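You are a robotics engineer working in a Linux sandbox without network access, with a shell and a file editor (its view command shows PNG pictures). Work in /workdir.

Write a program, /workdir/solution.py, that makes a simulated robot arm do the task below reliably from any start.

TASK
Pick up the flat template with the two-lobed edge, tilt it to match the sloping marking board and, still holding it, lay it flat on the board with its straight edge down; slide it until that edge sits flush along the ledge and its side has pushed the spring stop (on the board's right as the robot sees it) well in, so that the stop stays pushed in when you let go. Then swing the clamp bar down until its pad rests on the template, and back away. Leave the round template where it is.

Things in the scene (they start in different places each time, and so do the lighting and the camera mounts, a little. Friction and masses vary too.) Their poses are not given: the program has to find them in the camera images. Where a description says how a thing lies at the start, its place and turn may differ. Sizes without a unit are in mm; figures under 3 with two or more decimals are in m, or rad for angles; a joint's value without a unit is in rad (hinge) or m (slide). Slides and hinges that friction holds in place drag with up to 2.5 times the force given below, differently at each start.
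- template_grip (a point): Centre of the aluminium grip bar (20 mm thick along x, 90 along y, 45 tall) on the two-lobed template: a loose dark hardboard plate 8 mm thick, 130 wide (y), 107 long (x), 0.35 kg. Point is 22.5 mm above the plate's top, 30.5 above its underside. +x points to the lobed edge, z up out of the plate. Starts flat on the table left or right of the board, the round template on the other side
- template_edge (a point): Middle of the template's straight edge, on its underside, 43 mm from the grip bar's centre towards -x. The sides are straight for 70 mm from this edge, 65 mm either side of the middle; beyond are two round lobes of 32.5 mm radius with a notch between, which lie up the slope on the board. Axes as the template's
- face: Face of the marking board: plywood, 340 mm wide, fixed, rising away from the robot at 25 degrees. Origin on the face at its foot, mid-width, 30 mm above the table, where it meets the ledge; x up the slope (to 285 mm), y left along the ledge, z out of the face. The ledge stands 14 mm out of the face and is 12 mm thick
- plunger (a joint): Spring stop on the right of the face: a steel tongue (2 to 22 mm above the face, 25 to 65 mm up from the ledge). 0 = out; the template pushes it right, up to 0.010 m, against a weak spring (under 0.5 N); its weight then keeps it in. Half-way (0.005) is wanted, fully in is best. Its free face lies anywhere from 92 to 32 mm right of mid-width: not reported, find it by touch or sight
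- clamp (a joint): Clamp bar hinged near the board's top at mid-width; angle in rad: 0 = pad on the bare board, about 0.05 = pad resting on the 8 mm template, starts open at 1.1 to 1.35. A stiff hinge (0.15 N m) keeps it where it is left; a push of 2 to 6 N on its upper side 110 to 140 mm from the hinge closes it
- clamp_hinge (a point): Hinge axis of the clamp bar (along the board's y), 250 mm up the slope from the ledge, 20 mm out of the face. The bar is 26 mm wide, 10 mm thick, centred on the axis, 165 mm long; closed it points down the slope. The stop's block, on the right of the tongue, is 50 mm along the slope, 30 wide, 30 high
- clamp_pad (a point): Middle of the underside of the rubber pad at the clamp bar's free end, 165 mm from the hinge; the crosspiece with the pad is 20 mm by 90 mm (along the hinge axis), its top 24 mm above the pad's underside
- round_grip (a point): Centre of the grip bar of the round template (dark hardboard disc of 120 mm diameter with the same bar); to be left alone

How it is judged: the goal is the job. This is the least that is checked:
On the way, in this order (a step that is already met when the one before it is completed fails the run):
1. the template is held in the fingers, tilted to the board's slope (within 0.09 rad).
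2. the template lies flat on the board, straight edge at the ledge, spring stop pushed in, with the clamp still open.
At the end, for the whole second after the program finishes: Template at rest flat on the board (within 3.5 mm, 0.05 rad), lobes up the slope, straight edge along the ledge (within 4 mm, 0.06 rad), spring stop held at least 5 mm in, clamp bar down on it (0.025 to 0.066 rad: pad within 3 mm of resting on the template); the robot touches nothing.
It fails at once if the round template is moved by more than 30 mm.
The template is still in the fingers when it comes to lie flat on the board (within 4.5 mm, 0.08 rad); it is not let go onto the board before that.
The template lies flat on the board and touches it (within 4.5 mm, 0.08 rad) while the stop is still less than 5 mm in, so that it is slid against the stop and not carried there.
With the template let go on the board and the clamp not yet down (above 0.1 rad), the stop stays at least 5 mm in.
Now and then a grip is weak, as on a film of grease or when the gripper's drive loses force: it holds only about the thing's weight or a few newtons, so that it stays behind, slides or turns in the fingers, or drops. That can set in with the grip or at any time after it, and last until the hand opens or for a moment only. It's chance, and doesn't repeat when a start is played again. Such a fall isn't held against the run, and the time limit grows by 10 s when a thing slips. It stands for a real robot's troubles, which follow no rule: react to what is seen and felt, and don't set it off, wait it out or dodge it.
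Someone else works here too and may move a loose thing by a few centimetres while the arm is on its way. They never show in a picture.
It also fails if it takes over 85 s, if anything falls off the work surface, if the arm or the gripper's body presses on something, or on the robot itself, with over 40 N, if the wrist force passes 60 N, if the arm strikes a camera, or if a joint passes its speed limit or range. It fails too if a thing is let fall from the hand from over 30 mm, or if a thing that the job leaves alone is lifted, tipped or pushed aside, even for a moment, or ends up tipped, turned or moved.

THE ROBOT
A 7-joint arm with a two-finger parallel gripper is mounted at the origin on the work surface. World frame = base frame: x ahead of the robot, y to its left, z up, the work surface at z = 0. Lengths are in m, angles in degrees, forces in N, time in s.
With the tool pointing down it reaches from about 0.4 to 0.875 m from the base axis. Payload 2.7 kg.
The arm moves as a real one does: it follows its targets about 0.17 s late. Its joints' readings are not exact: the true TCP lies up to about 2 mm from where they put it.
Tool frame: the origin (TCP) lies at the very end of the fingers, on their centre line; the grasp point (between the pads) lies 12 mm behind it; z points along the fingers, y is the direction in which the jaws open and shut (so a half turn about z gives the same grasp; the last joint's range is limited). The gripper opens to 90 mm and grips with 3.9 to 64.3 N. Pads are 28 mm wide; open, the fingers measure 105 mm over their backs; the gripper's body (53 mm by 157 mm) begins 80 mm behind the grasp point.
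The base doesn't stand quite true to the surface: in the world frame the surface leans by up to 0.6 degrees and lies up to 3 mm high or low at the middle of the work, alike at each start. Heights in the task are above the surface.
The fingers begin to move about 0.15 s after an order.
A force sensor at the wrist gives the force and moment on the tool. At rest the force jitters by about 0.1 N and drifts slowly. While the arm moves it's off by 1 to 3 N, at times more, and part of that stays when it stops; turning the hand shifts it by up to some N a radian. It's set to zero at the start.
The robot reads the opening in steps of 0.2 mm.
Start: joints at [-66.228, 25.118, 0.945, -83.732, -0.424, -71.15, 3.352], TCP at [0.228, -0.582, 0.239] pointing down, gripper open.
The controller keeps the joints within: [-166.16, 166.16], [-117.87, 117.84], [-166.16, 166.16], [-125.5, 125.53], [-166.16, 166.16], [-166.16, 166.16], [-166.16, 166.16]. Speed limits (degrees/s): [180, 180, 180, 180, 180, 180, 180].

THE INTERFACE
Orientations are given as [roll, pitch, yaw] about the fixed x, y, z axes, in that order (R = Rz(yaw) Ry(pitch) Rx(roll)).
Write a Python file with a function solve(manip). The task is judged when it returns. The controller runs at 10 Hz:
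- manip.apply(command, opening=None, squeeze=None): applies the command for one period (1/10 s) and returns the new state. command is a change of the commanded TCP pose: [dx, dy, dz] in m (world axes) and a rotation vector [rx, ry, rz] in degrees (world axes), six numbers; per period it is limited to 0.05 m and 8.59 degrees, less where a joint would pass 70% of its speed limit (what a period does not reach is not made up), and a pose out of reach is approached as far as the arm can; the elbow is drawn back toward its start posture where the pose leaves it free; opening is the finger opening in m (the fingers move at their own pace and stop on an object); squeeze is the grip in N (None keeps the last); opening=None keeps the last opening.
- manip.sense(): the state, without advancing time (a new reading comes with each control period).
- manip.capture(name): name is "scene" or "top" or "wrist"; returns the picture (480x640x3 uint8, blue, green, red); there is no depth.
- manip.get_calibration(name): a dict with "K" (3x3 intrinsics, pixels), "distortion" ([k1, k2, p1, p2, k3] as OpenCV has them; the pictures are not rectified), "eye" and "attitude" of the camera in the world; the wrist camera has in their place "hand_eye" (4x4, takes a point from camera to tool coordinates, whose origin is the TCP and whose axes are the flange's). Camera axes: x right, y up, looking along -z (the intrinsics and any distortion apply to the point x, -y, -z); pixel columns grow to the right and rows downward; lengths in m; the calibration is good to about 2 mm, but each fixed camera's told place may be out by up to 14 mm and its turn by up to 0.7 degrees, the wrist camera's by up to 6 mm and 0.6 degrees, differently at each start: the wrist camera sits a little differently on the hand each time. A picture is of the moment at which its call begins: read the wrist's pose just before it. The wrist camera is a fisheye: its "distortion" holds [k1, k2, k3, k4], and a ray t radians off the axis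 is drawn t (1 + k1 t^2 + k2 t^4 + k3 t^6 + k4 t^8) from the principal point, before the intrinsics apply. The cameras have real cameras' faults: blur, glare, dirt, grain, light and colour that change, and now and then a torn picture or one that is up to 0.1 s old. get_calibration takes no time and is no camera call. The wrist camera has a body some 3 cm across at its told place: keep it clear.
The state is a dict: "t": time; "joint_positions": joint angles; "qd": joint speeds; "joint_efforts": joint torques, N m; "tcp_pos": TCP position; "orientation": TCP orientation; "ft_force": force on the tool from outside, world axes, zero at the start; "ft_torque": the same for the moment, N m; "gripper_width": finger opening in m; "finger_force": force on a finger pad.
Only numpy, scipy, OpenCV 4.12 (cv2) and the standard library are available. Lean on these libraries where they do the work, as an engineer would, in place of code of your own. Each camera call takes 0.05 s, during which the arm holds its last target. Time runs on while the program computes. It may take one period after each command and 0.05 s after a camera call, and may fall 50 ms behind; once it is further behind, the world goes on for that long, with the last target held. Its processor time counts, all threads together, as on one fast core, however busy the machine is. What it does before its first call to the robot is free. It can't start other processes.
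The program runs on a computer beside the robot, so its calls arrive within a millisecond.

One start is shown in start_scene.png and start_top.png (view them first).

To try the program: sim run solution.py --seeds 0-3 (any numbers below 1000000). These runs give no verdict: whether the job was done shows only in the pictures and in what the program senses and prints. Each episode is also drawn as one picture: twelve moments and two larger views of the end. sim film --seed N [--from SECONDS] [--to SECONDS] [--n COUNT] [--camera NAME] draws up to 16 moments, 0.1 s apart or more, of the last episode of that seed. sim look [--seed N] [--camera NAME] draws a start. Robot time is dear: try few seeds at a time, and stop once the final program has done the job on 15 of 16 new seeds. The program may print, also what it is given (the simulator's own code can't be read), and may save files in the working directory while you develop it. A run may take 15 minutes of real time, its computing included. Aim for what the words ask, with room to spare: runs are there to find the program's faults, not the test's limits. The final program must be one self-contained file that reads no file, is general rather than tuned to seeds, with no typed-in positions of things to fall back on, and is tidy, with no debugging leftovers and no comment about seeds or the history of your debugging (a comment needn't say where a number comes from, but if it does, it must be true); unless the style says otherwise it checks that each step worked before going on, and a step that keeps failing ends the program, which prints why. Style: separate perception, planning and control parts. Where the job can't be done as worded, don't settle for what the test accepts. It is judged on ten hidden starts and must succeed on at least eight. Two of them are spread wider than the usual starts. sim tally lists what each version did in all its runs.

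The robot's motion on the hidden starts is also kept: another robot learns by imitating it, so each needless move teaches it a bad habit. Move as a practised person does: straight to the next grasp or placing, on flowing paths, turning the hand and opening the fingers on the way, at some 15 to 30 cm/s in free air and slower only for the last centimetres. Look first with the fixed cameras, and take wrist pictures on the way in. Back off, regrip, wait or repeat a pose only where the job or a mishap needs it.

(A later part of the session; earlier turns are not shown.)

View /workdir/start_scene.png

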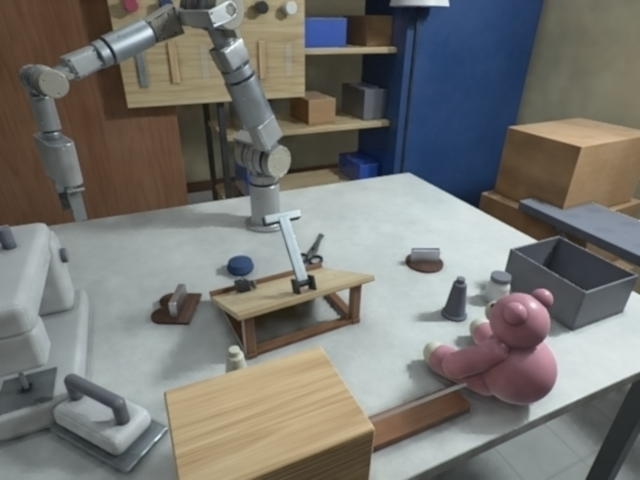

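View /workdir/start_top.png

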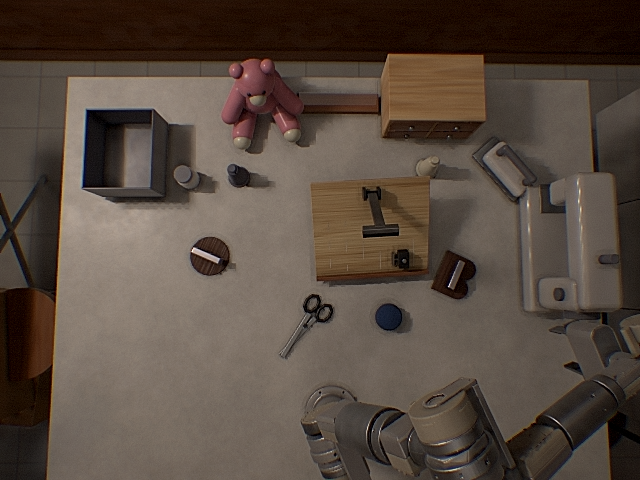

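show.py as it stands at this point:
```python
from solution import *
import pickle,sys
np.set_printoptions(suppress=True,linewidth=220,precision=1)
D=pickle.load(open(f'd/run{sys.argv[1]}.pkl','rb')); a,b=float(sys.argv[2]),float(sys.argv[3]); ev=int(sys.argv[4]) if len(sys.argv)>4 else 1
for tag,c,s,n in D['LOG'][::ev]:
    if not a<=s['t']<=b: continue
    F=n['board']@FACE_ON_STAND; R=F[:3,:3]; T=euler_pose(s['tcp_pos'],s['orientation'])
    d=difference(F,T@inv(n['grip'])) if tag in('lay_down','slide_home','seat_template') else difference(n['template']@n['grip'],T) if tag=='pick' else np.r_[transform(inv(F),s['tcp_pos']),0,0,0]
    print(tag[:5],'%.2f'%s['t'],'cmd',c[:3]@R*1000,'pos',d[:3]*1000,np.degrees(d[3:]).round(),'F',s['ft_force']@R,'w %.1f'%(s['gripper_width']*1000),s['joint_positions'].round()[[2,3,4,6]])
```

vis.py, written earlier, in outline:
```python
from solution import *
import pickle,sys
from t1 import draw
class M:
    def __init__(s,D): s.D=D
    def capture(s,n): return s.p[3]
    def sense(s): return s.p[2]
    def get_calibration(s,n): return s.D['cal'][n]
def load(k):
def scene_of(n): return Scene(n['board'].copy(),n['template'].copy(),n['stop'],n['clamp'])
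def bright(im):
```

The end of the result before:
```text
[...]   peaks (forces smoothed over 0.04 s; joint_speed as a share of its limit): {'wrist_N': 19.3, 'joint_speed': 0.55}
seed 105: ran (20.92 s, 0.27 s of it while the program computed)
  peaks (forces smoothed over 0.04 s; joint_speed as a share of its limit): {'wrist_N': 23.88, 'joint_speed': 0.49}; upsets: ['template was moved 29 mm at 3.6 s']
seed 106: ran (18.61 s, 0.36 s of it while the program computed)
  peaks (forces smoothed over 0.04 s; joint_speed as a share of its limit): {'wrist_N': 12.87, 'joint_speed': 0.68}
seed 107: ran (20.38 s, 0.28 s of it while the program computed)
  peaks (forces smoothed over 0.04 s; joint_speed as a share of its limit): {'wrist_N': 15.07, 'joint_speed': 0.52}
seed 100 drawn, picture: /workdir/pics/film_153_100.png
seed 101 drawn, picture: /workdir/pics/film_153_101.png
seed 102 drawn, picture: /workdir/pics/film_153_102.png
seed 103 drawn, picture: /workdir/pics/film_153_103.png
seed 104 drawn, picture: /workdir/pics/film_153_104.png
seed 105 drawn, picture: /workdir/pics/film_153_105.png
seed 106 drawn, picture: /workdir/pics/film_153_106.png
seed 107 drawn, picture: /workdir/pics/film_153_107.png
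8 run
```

```bash
cd /workdir && cat > ends.py <<'E'
import cv2,sys,glob,numpy as np
out=[]
for k in sys.argv[1:]:
    f=sorted(glob.glob(f'pics/film_*_{k}.png'),key=lambda f:int(f.split('_')[1]))[-1]; im=cv2.imread(f)
    a=cv2.resize(im[675+110:675+290,190:400],None,fx=2.3,fy=2.3,interpolation=cv2.INTER_CUBIC)
    b=cv2.resize(im[675+120:675+300,800:1010],None,fx=2.3,fy=2.3,interpolation=cv2.INTER_CUBIC)
    cv2.putText(a,k,(5,25),0,.9,(0,255,255),2); out.append(np.hstack([a,b]))
cv2.imwrite('d/a.png',np.vstack([np.hstack(out[i:i+2]) for i in range(0,len(out),2)]))
E
python3 ends.py 100 101 102 103 104 105 106 107
```

View /workdir/d/a.png

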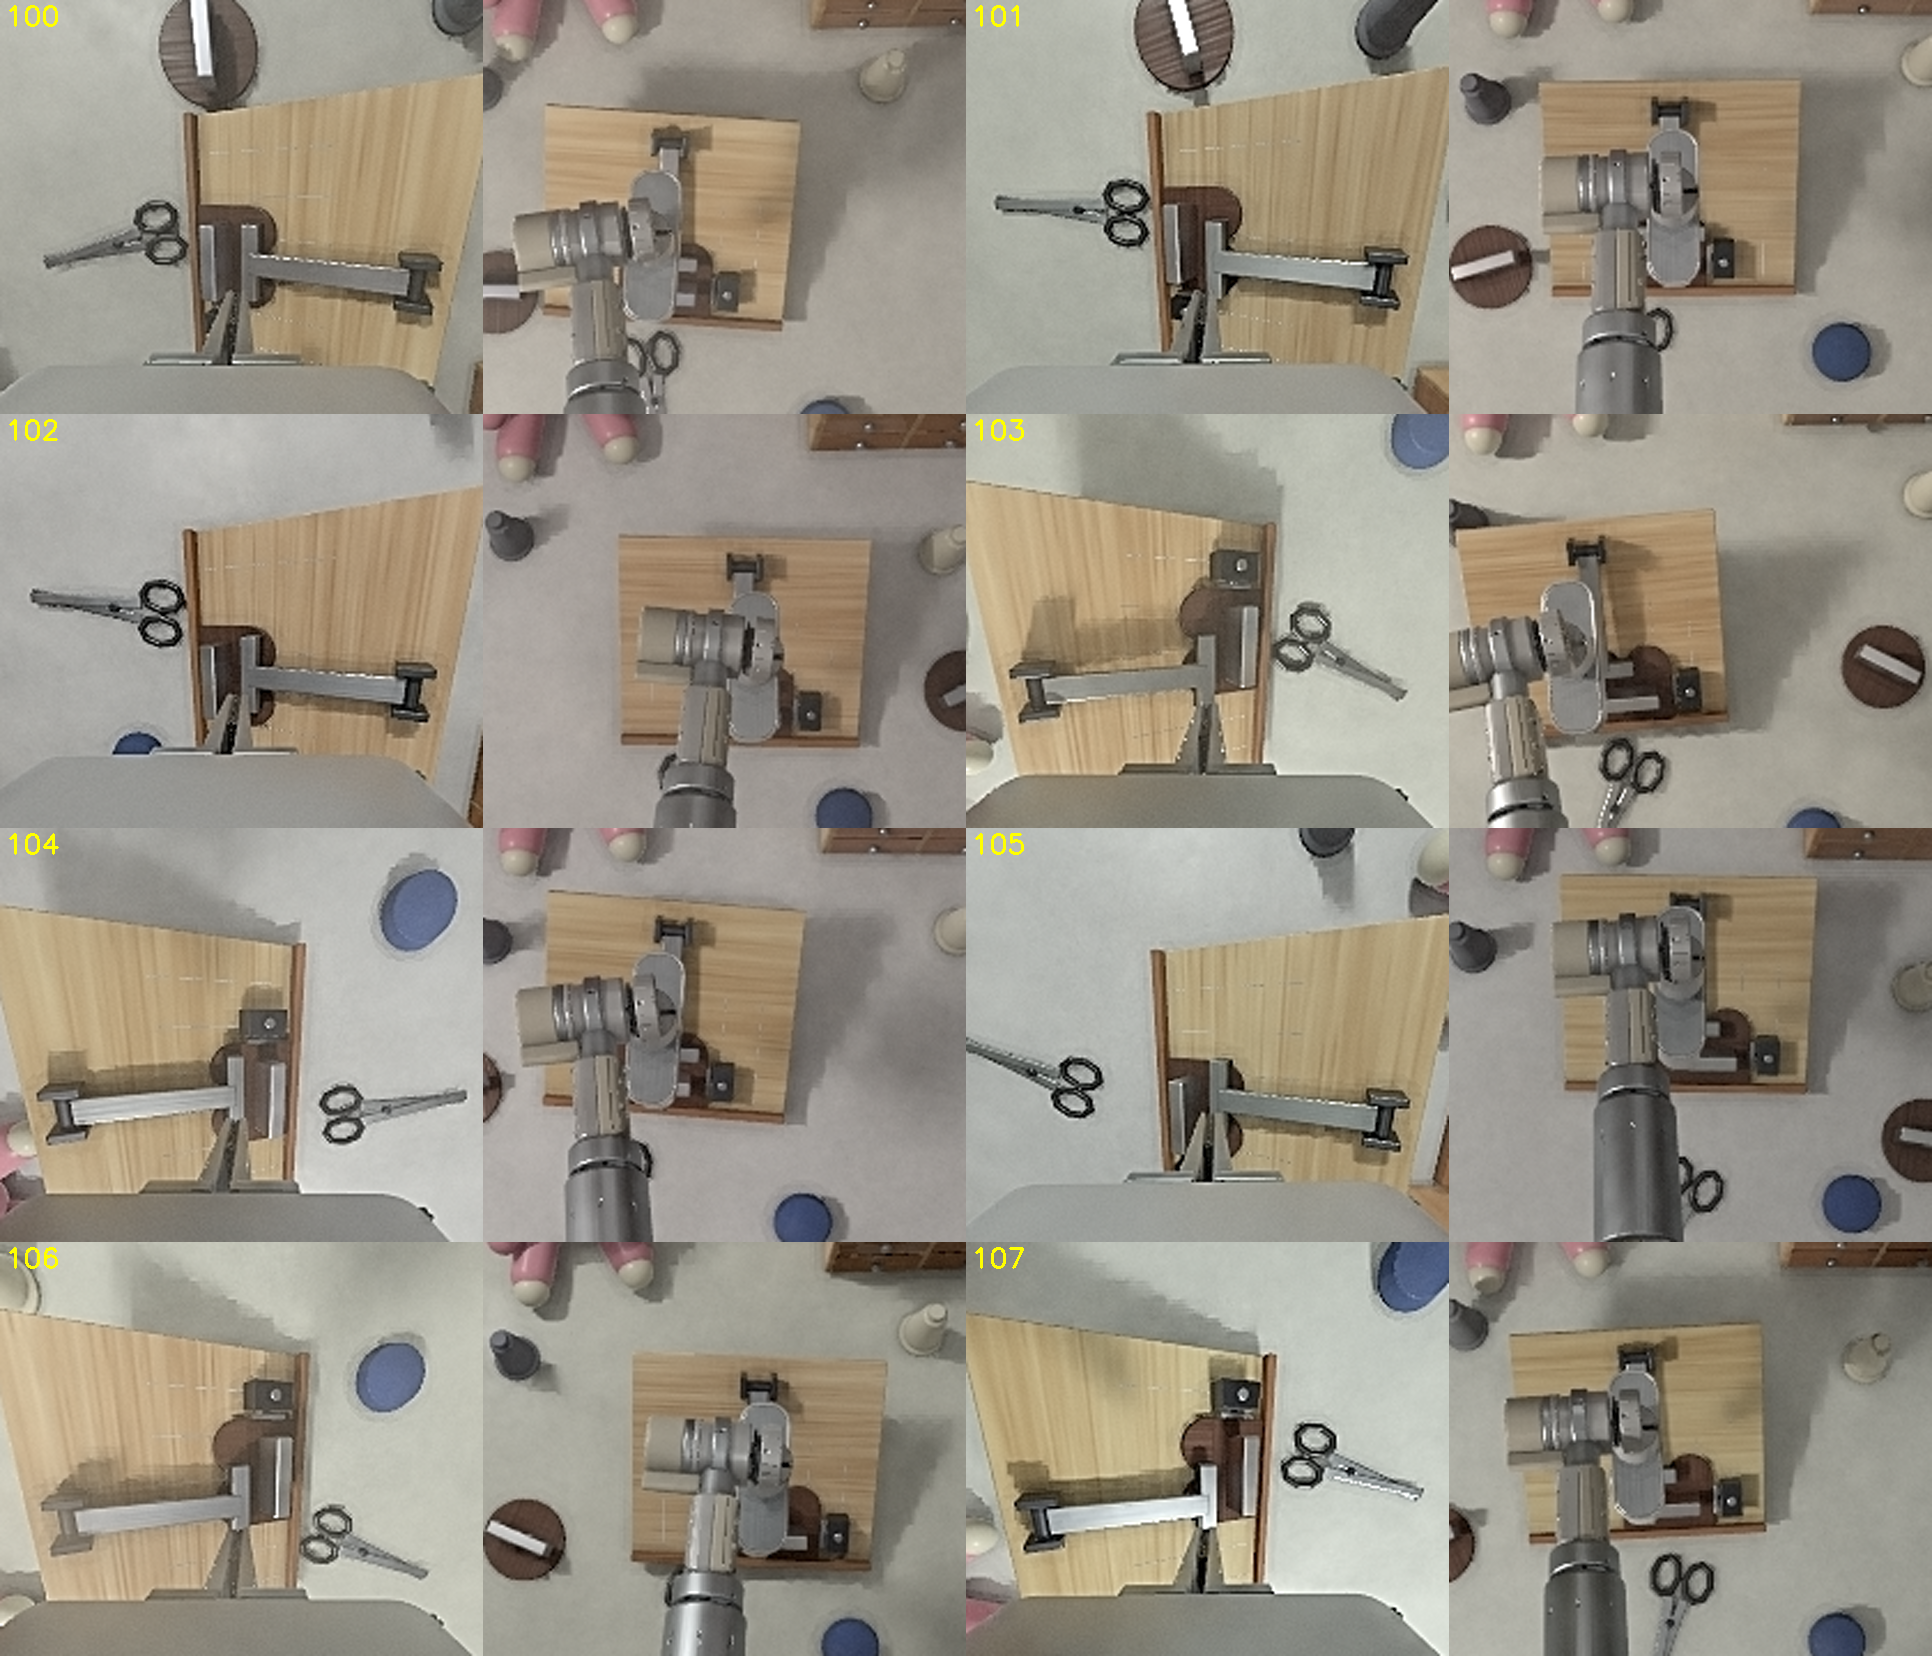

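```bash
cd /workdir && sim run solution.py --seeds 108-115 | grep -v drawn; python3 ends.py 108 109 110 111 112 113 114 115
```

View /workdir/d/a.png

```text
seed 108: ran (21.94 s, 0.29 s of it while the program computed)
  peaks (forces smoothed over 0.04 s; joint_speed as a share of its limit): {'wrist_N': 22.21, 'joint_speed': 0.44}; upsets: ['template was moved 27 mm at 3.3 s']
seed 109: ran (20.7 s, 0.35 s of it while the program computed)
  peaks (forces smoothed over 0.04 s; joint_speed as a share of its limit): {'wrist_N': 29.56, 'joint_speed': 0.64}
seed 110: ran (21.35 s, 0.3 s of it while the program computed)
  peaks (forces smoothed over 0.04 s; joint_speed as a share of its limit): {'wrist_N': 14.36, 'joint_speed': 0.47}
seed 111: ran (21.75 s, 0.35 s of it while the program computed)
  peaks (forces smoothed over 0.04 s; joint_speed as a share of its limit): {'wrist_N': 24.77, 'joint_speed': 0.63}
seed 112: ran (22.23 s, 0.28 s of it while the program computed)
  peaks (forces smoothed over 0.04 s; joint_speed as a share of its limit): {'wrist_N': 15.47, 'joint_speed': 0.47}
seed 113: ran (21.26 s, 0.26 s of it while the program computed)
  peaks (forces smoothed over 0.04 s; joint_speed as a share of its limit): {'wrist_N': 16.95, 'joint_speed': 0.51}
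seed 114: ran (20.22 s, 0.32 s of it while the program computed)
  peaks (forces smoothed over 0.04 s; joint_speed as a share of its limit): {'wrist_N': 23.43, 'joint_speed': 0.47}
seed 115: ran (20.32 s, 0.28 s of it while the program computed)
  peaks (forces smoothed over 0.04 s; joint_speed as a share of its limit): {'wrist_N': 9.79, 'joint_speed': 0.59}
8 run
```

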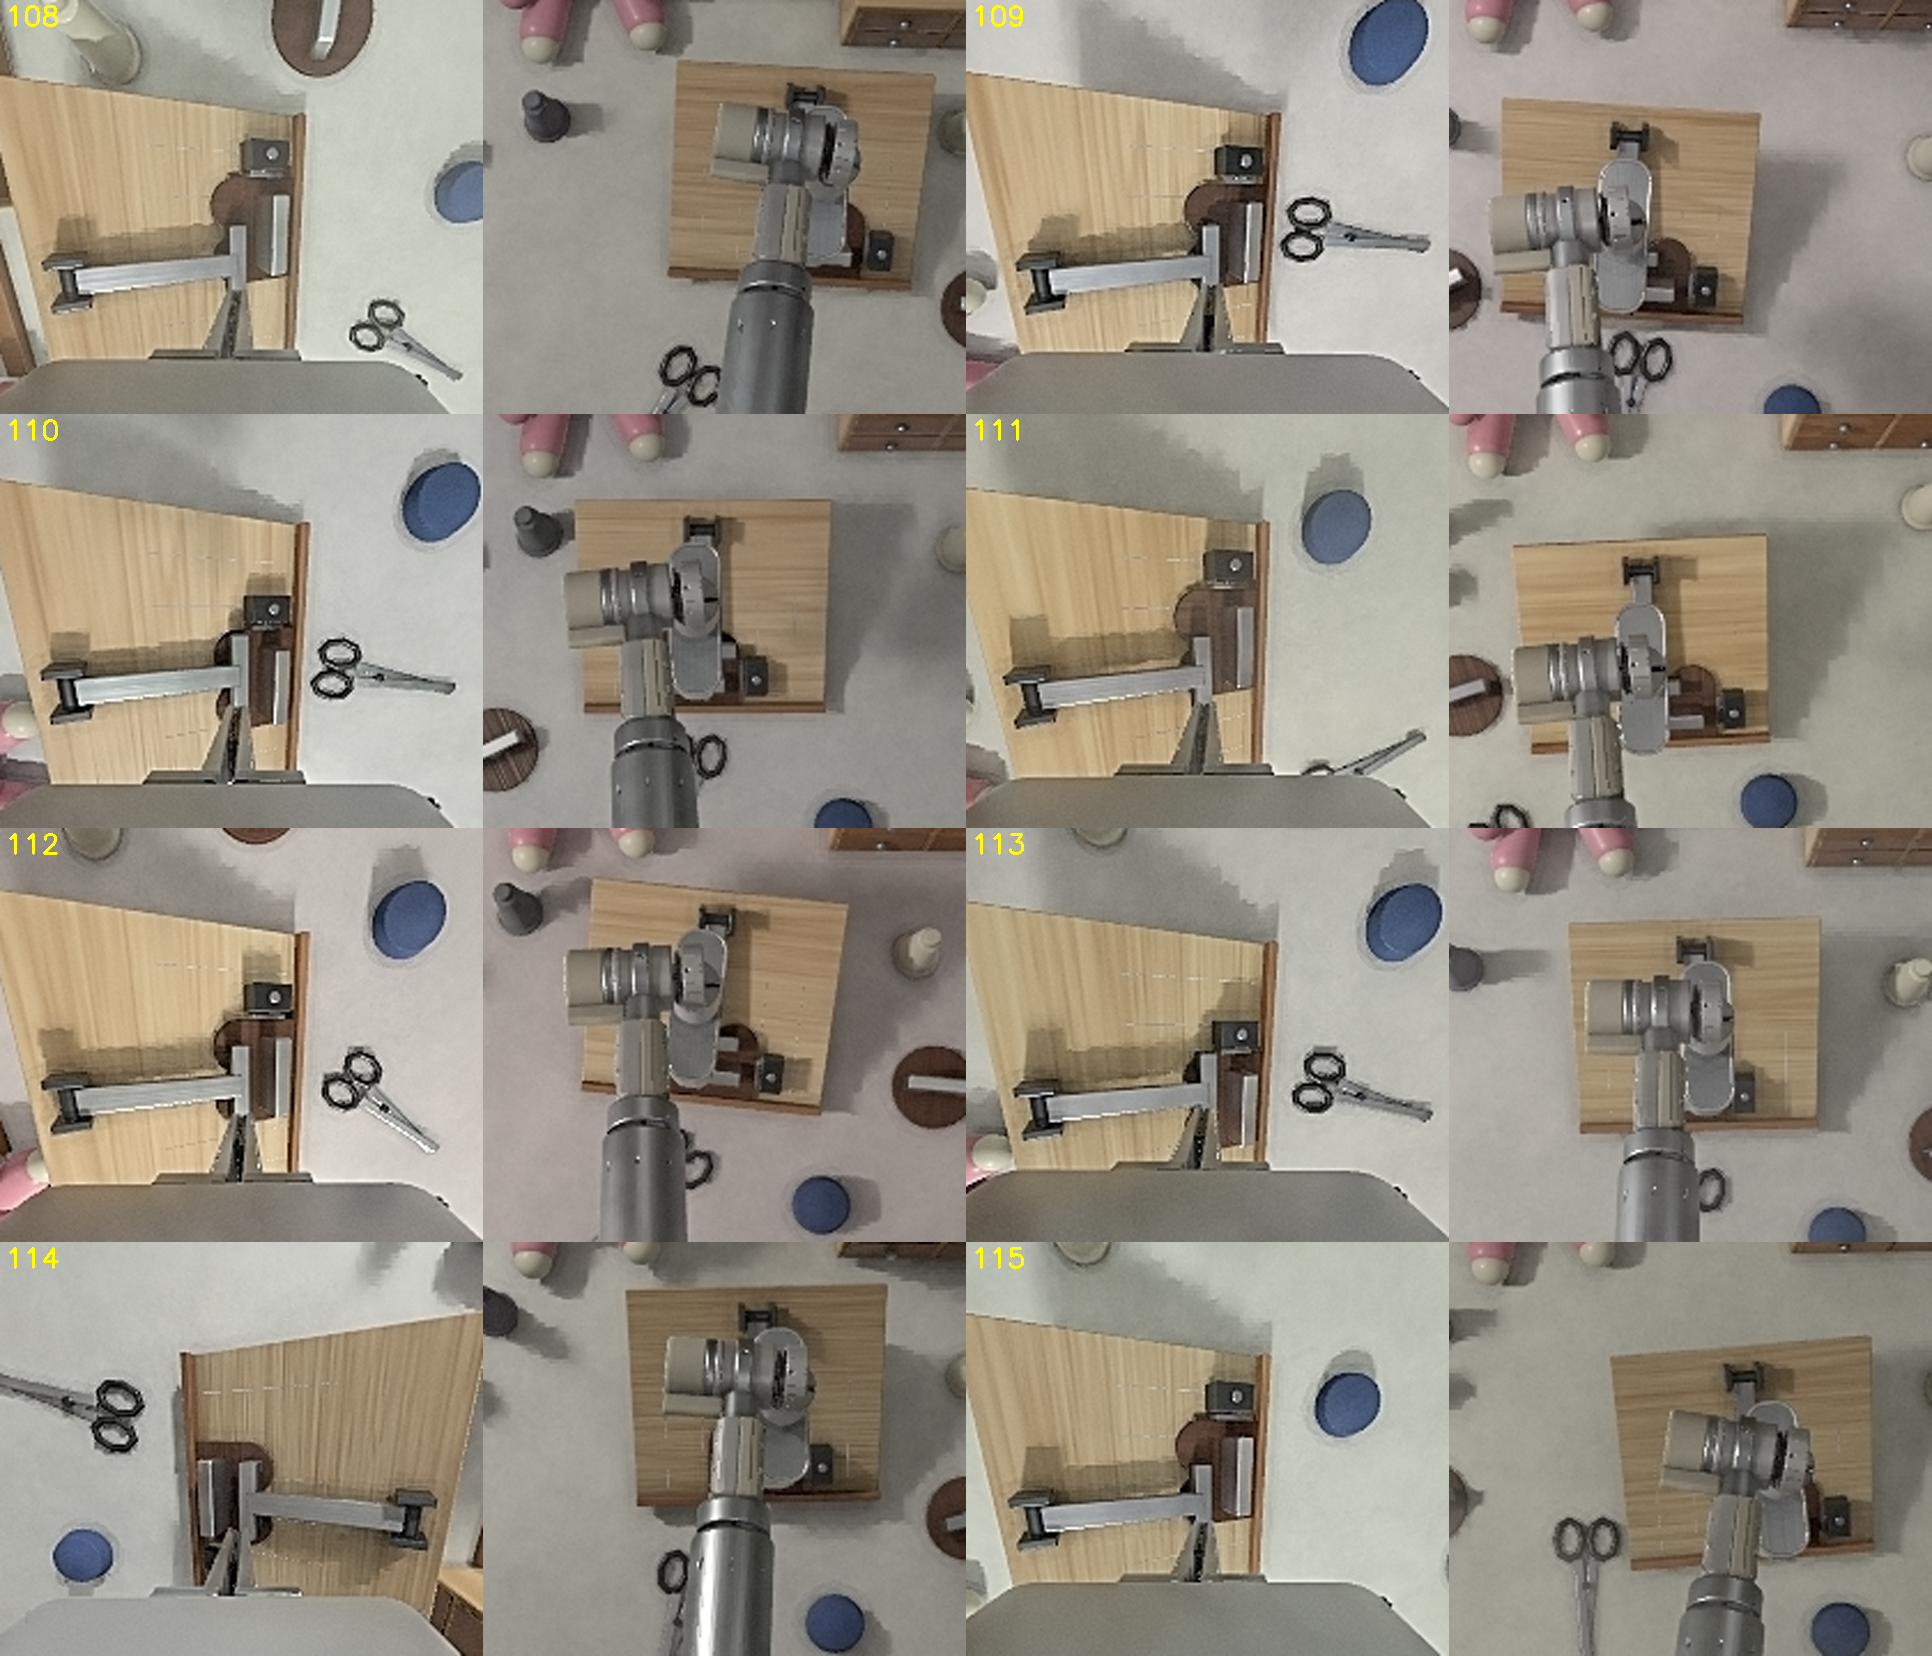

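```bash
cd /workdir && python3 - <<'E'
import cv2,glob,numpy as np
C={103:(268,152),104:(265,195),106:(268,155),107:(270,155),108:(265,157),109:(273,162),110:(268,197),111:(263,152),112:(268,170),113:(270,207),115:(265,157)}
out=[]
for k,(x,y) in C.items():
    im=cv2.imread(sorted(glob.glob(f'pics/film_*_{k}.png'))[-1]); x=int(190+x/2.3); y=int(785+y/2.3)
    a=cv2.resize(im[y-14:y+26,x-24:x+24],None,fx=9,fy=9,interpolation=cv2.INTER_CUBIC); cv2.putText(a,str(k),(5,25),0,.9,(0,255,255),2); out.append(a)
out.append(out[0]*0)
cv2.imwrite('d/a.png',np.vstack([np.hstack(out[i:i+4]) for i in (0,4,8)]))
E
sim tally | tail -22; grep -n "seed\|open(\|pickle\|print" solution.py
```

View /workdir/d/a.png

```text
versions 1-28: 80 runs
version 29, dev.py: 1 runs, on seeds 10; peak wrist force 25 N, highest fall 0 mm, largest shift of a thing to be left alone 0 mm
version 30, dev.py: 1 runs, on seeds 12; peak wrist force 24 N, highest fall 0 mm, largest shift of a thing to be left alone 0 mm
version 31, dev.py: 1 runs, on seeds 21; peak wrist force 14 N, highest fall 16 mm, largest shift of a thing to be left alone 38 mm
version 32, dev.py: 4 runs, on seeds 29,31-33; peak wrist force 25 N, highest fall 0 mm, largest shift of a thing to be left alone 0 mm
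version 33, dev.py: 1 runs, on seeds 34; peak wrist force 44 N, highest fall 4 mm, largest shift of a thing to be left alone 0 mm
version 34, dev.py: 1 runs, on seeds 35; peak wrist force 19 N, highest fall 13 mm, largest shift of a thing to be left alone 26 mm
version 35, dev.py: 1 runs, on seeds 36; peak wrist force 19 N, highest fall 0 mm, largest shift of a thing to be left alone 0 mm
version 36, dev.py: 3 runs, on seeds 20,34,37; peak wrist force 22 N, highest fall 0 mm, largest shift of a thing to be left alone 0 mm
version 37, probe2.py: 48 runs, on seeds 40-87; peak wrist force 0 N, highest fall 0 mm, largest shift of a thing to be left alone 0 mm
version 38, dev.py: 2 runs, on seeds 24,37; peak wrist force 20 N, highest fall 0 mm, largest shift of a thing to be left alone 0 mm
version 39, dev.py: 2 runs, on seeds 8,24; peak wrist force 18 N, highest fall 0 mm, largest shift of a thing to be left alone 0 mm
version 40, solution.py as it stands: 16 runs, on seeds 100-115; peak wrist force 30 N, highest fall 1 mm, largest shift of a thing to be left alone 0 mm
832:    def open(self, width):
840:            self.open(OPENING)
868:        print(f"{self.arm.state['t']:.1f} s: {mishap}")
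1003:        arm.open(RELEASE_OPENING)
1010:        self.arm.open(RELEASE_OPENING)
1046:        print(f"Stopped: {failure}")
```

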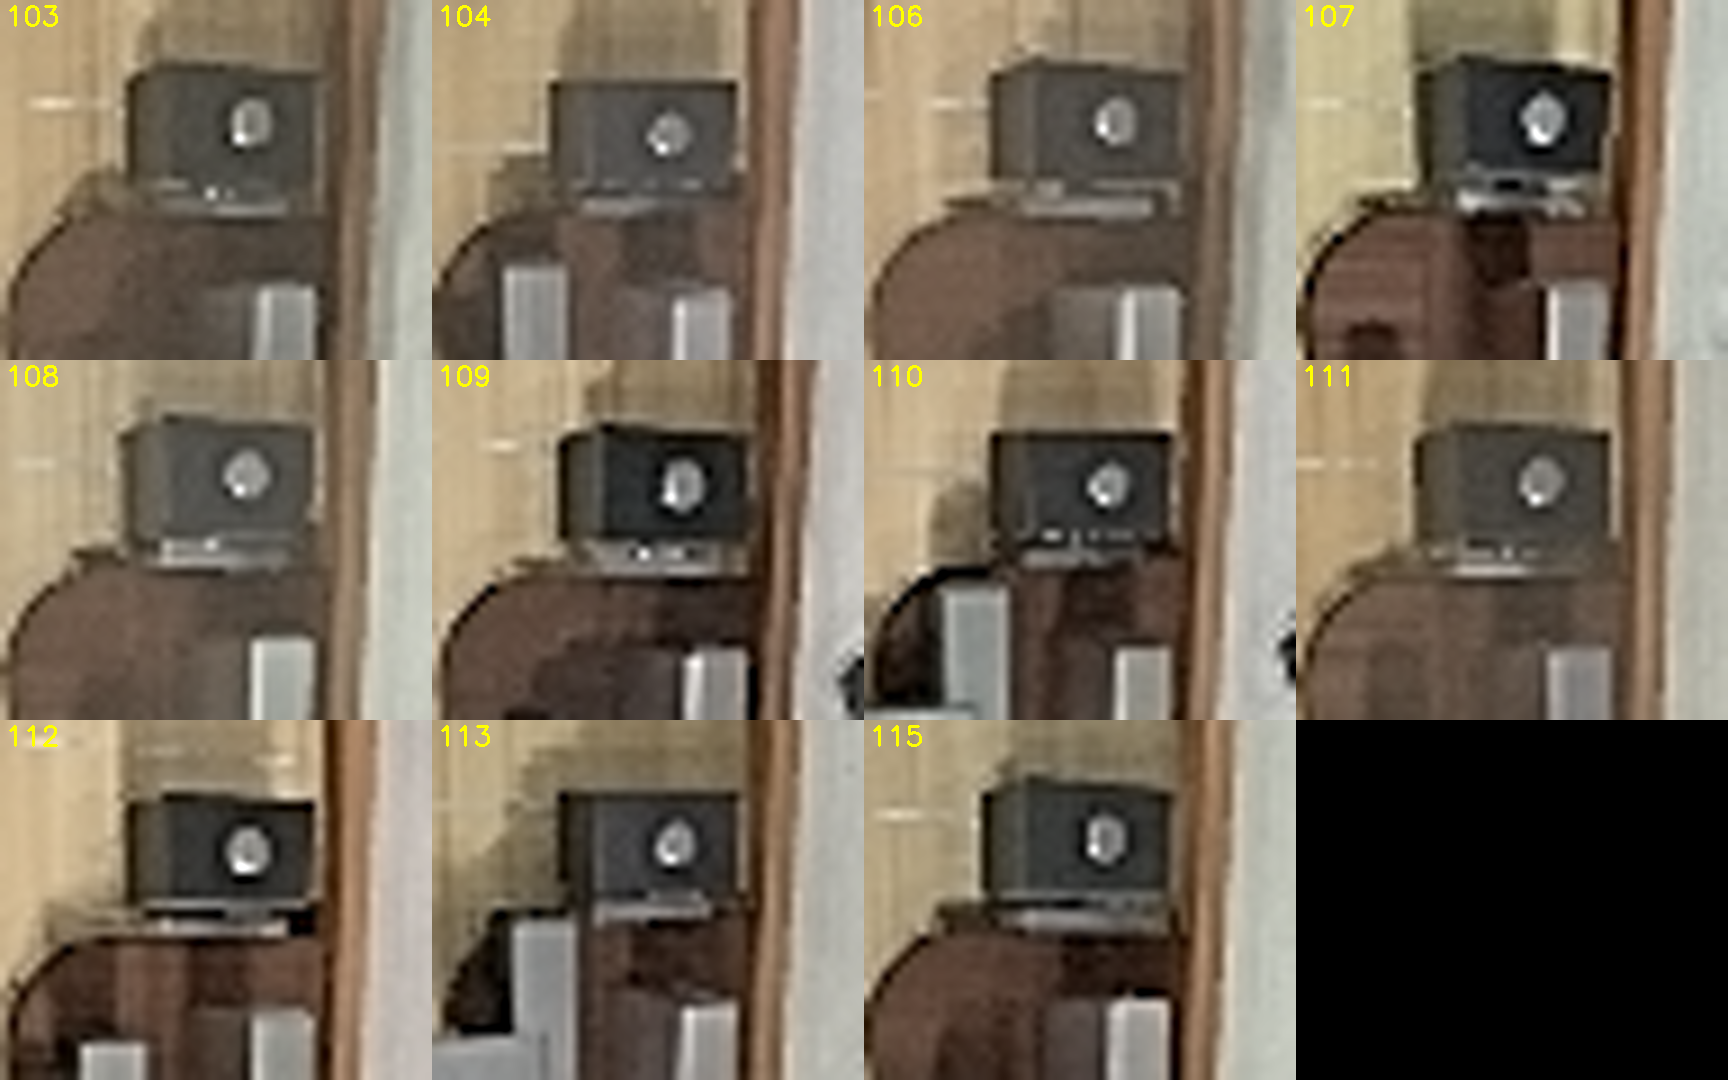

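```bash
cd /workdir && sim film --seed 21 --from 7 --to 15 --n 16 --camera top; sim film --seed 35 --from 6 --to 12.5 --n 16 --camera top; sim tally --help 2>&1 | head; python3 show.py 21 8.5 15 3 | cut -c1-100; python3 - <<'E'
from vis import *
for k in('21','35'):
    D,m,e=load(k); n=[l for l in D['LOG'] if l[0]=='pick'][-1][3]; d=difference(n['board'],n['template']); print(k,d[:3]*1e3,np.degrees(d[3:]))
E
```

```text
picture: /workdir/pics/part_2_21.png
picture: /workdir/pics/part_3_35.png
usage: sim tally [-h] [program]

positional arguments:
  program

options:
  -h, --help  show this help message and exit
lay_d 8.57 cmd [-0.   0.  -1.3] pos [ 8.7 44.7  9.7] [-0. -0. -0.] F [ 1.6 -0.3 -0. ] w 5.2 [ -45. -
find_ 8.87 cmd [-0.1 -0.3 14.7] pos [50.3 47.  35.1] [0. 0. 0.] F [ 0.4 -0.3 -1.2] w 13.5 [ -46. -11
find_ 9.17 cmd [-0.  -0.1  4.7] pos [51.7 46.3 72. ] [0. 0. 0.] F [1.7 0.5 0.4] w 49.3 [ -53. -117. 
pick 10.32 cmd [-6.4 -1.1  2.6] pos [  -0.4 -132.1  -63.3] [  2. -14.  -1.] F [ 1.1 -0.4 -0.3] w 68.
pick 10.67 cmd [-24.   -5.7  10.4] pos [   2.5 -101.3  -74.8] [  2. -12.  -1.] F [2.6 0.1 0.1] w 68.
pick 11.02 cmd [-12.7  -2.9  -0.3] pos [ 21.7 -33.9 -93.6] [ 0. -4. -0.] F [-0.2 -0.   0.9] w 68.0 [
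pick 11.37 cmd [ -0.4   1.1 -11.9] pos [ 31.1  -3.9 -85.5] [ 0. -0.  0.] F [ 1.4 -0.8  0.2] w 68.0 [
pick 11.72 cmd [ -0.4   1.1 -11.9] pos [ 19.4  -0.5 -50.6] [0. 0. 0.] F [ 0.7 -0.5 -0.4] w 68.0 [ -6
pick 12.02 cmd [-0.2  0.6 -6.8] pos [ 11.8   2.3 -17.3] [-0.  1.  0.] F [ 0.8 -0.3  0.6] w 68.0 [ -5
pick 12.32 cmd [0. 0. 0.] pos [ 2.1  0.2 -1.7] [0. 0. 0.] F [ 1.2 -0.8 -0.1] w 68.0 [ -56. -124.   3
pick 12.62 cmd [0. 0. 0.] pos [ 0.6 -0.4 -0.8] [0. 0. 0.] F [ 1.2 -0.8  0.2] w 43.3 [ -56. -124.   3
lay_d 12.92 cmd [ 2.1 -0.   4.5] pos [-114.4   29.5    9.8] [ 5.  2. -2.] F [ 1.  -0.1  9. ] w 20.4 
lay_d 13.27 cmd [ 9.7 -1.5 14.1] pos [-106.7   34.9   25.7] [ 5.  2. -2.] F [-1.8 -1.4 -2.5] w 20.2 
lay_d 13.62 cmd [16.3  3.2 -1. ] pos [-74.5  34.8  58.9] [ 4.  1. -1.] F [-1.9 -1.8 -2.3] w 19.9 [ -
lay_d 13.97 cmd [11.2  2.  -3.9] pos [-27.3  44.5  59.5] [ 2.  0. -0.] F [ 0.6 -0.2 -3.2] w 19.9 [ -
lay_d 14.32 cmd [ 1.4 -0.  -7.9] pos [ 2.  44.  46.5] [-0. -0. -0.] F [-1.2 -1.3 -2. ] w 19.9 [ -64.
lay_d 14.67 cmd [ 0.6  0.  -4.7] pos [ 7.7 45.1 23.2] [-0. -0. -0.] F [-1.1 -1.2 -3.2] w 19.9 [ -60.
21 [-108.4   29.8  -10.5] [  5.4 -23.2  -0.5]
35 [-174.2  -12.7    0. ] [ 0.   0.  -8.9]
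```

View /workdir/pics/part_2_21.png

View /workdir/pics/part_3_35.png

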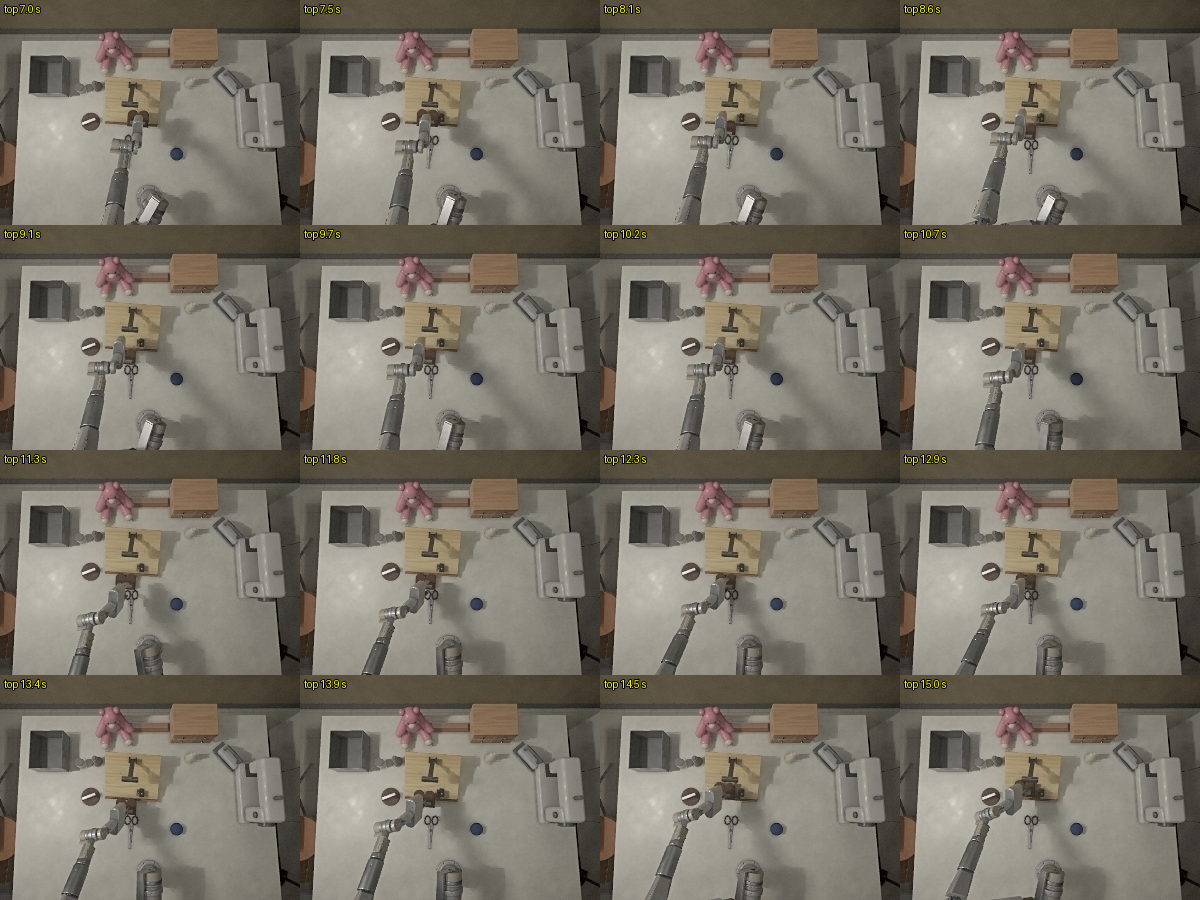

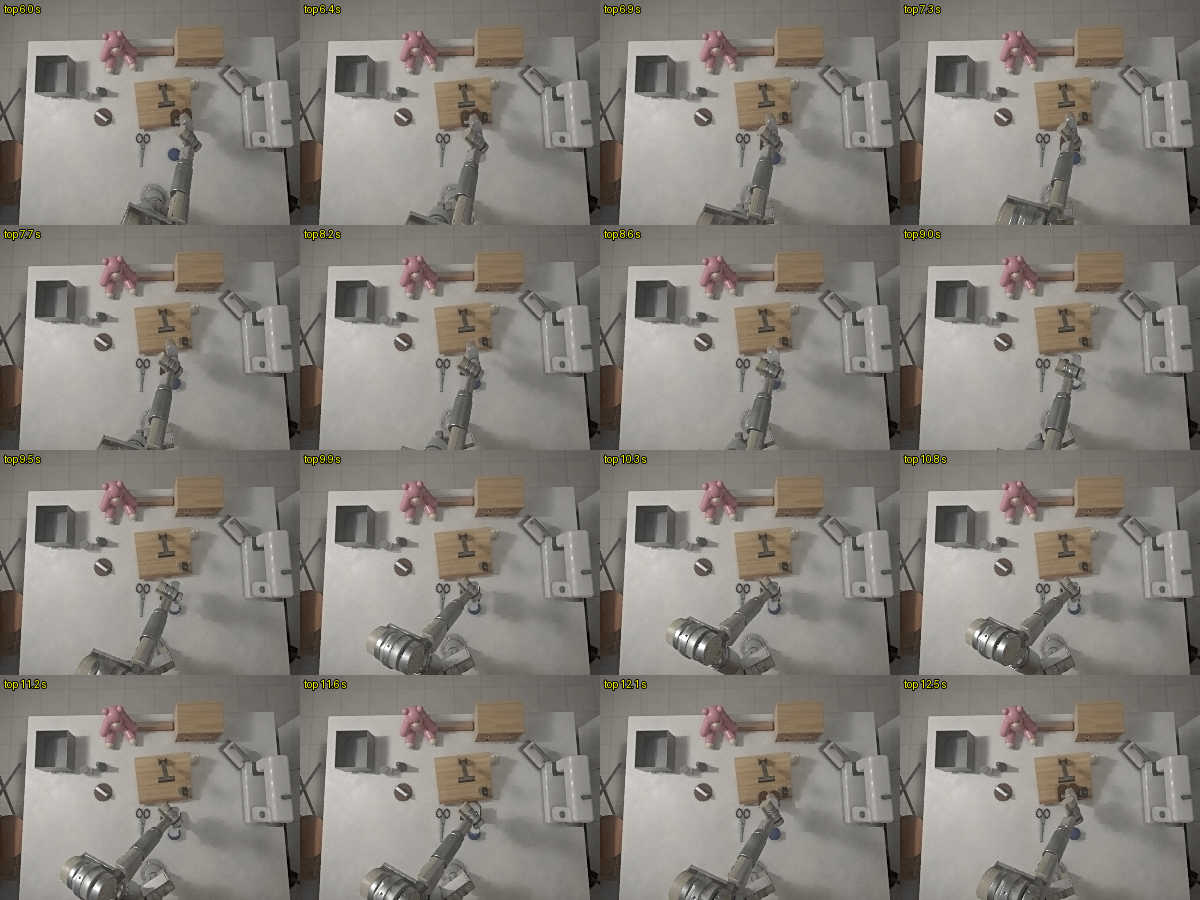

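```bash
cd /workdir && sim tally dev.py | cut -c1-200; sim tally | head -3; python3 -c "import ast;ast.parse(open('solution.py').read());print('ok')"
```

```text
versions 1-28: 80 runs
version 29, dev.py: 1 runs, on seeds 10; peak wrist force 25 N, highest fall 0 mm, largest shift of a thing to be left alone 0 mm
version 30, dev.py: 1 runs, on seeds 12; peak wrist force 24 N, highest fall 0 mm, largest shift of a thing to be left alone 0 mm
version 31, dev.py: 1 runs, on seeds 21; peak wrist force 14 N, highest fall 16 mm, largest shift of a thing to be left alone 38 mm
version 32, dev.py: 4 runs, on seeds 29,31-33; peak wrist force 25 N, highest fall 0 mm, largest shift of a thing to be left alone 0 mm
version 33, dev.py: 1 runs, on seeds 34; peak wrist force 44 N, highest fall 4 mm, largest shift of a thing to be left alone 0 mm
version 34, dev.py: 1 runs, on seeds 35; peak wrist force 19 N, highest fall 13 mm, largest shift of a thing to be left alone 26 mm
version 35, dev.py: 1 runs, on seeds 36; peak wrist force 19 N, highest fall 0 mm, largest shift of a thing to be left alone 0 mm
version 36, dev.py: 3 runs, on seeds 20,34,37; peak wrist force 22 N, highest fall 0 mm, largest shift of a thing to be left alone 0 mm
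version 37, probe2.py: 48 runs, on seeds 40-87; peak wrist force 0 N, highest fall 0 mm, largest shift of a thing to be left alone 0 mm
version 38, dev.py: 2 runs, on seeds 24,37; peak wrist force 20 N, highest fall 0 mm, largest shift of a thing to be left alone 0 mm
version 39, dev.py as it stands: 2 runs, on seeds 8,24; peak wrist force 18 N, highest fall 0 mm, largest shift of a thing to be left alone 0 mm
version 40, solution.py: 16 runs, on seeds 100-115; peak wrist force 30 N, highest fall 1 mm, largest shift of a thing to be left alone 0 mm
versions 1-28: 80 runs
version 29, dev.py: 1 runs, on seeds 10; peak wrist force 25 N, highest fall 0 mm, largest shift of a thing to be left alone 0 mm
version 30, dev.py: 1 runs, on seeds 12; peak wrist force 24 N, highest fall 0 mm, largest shift of a thing to be left alone 0 mm
ok
```

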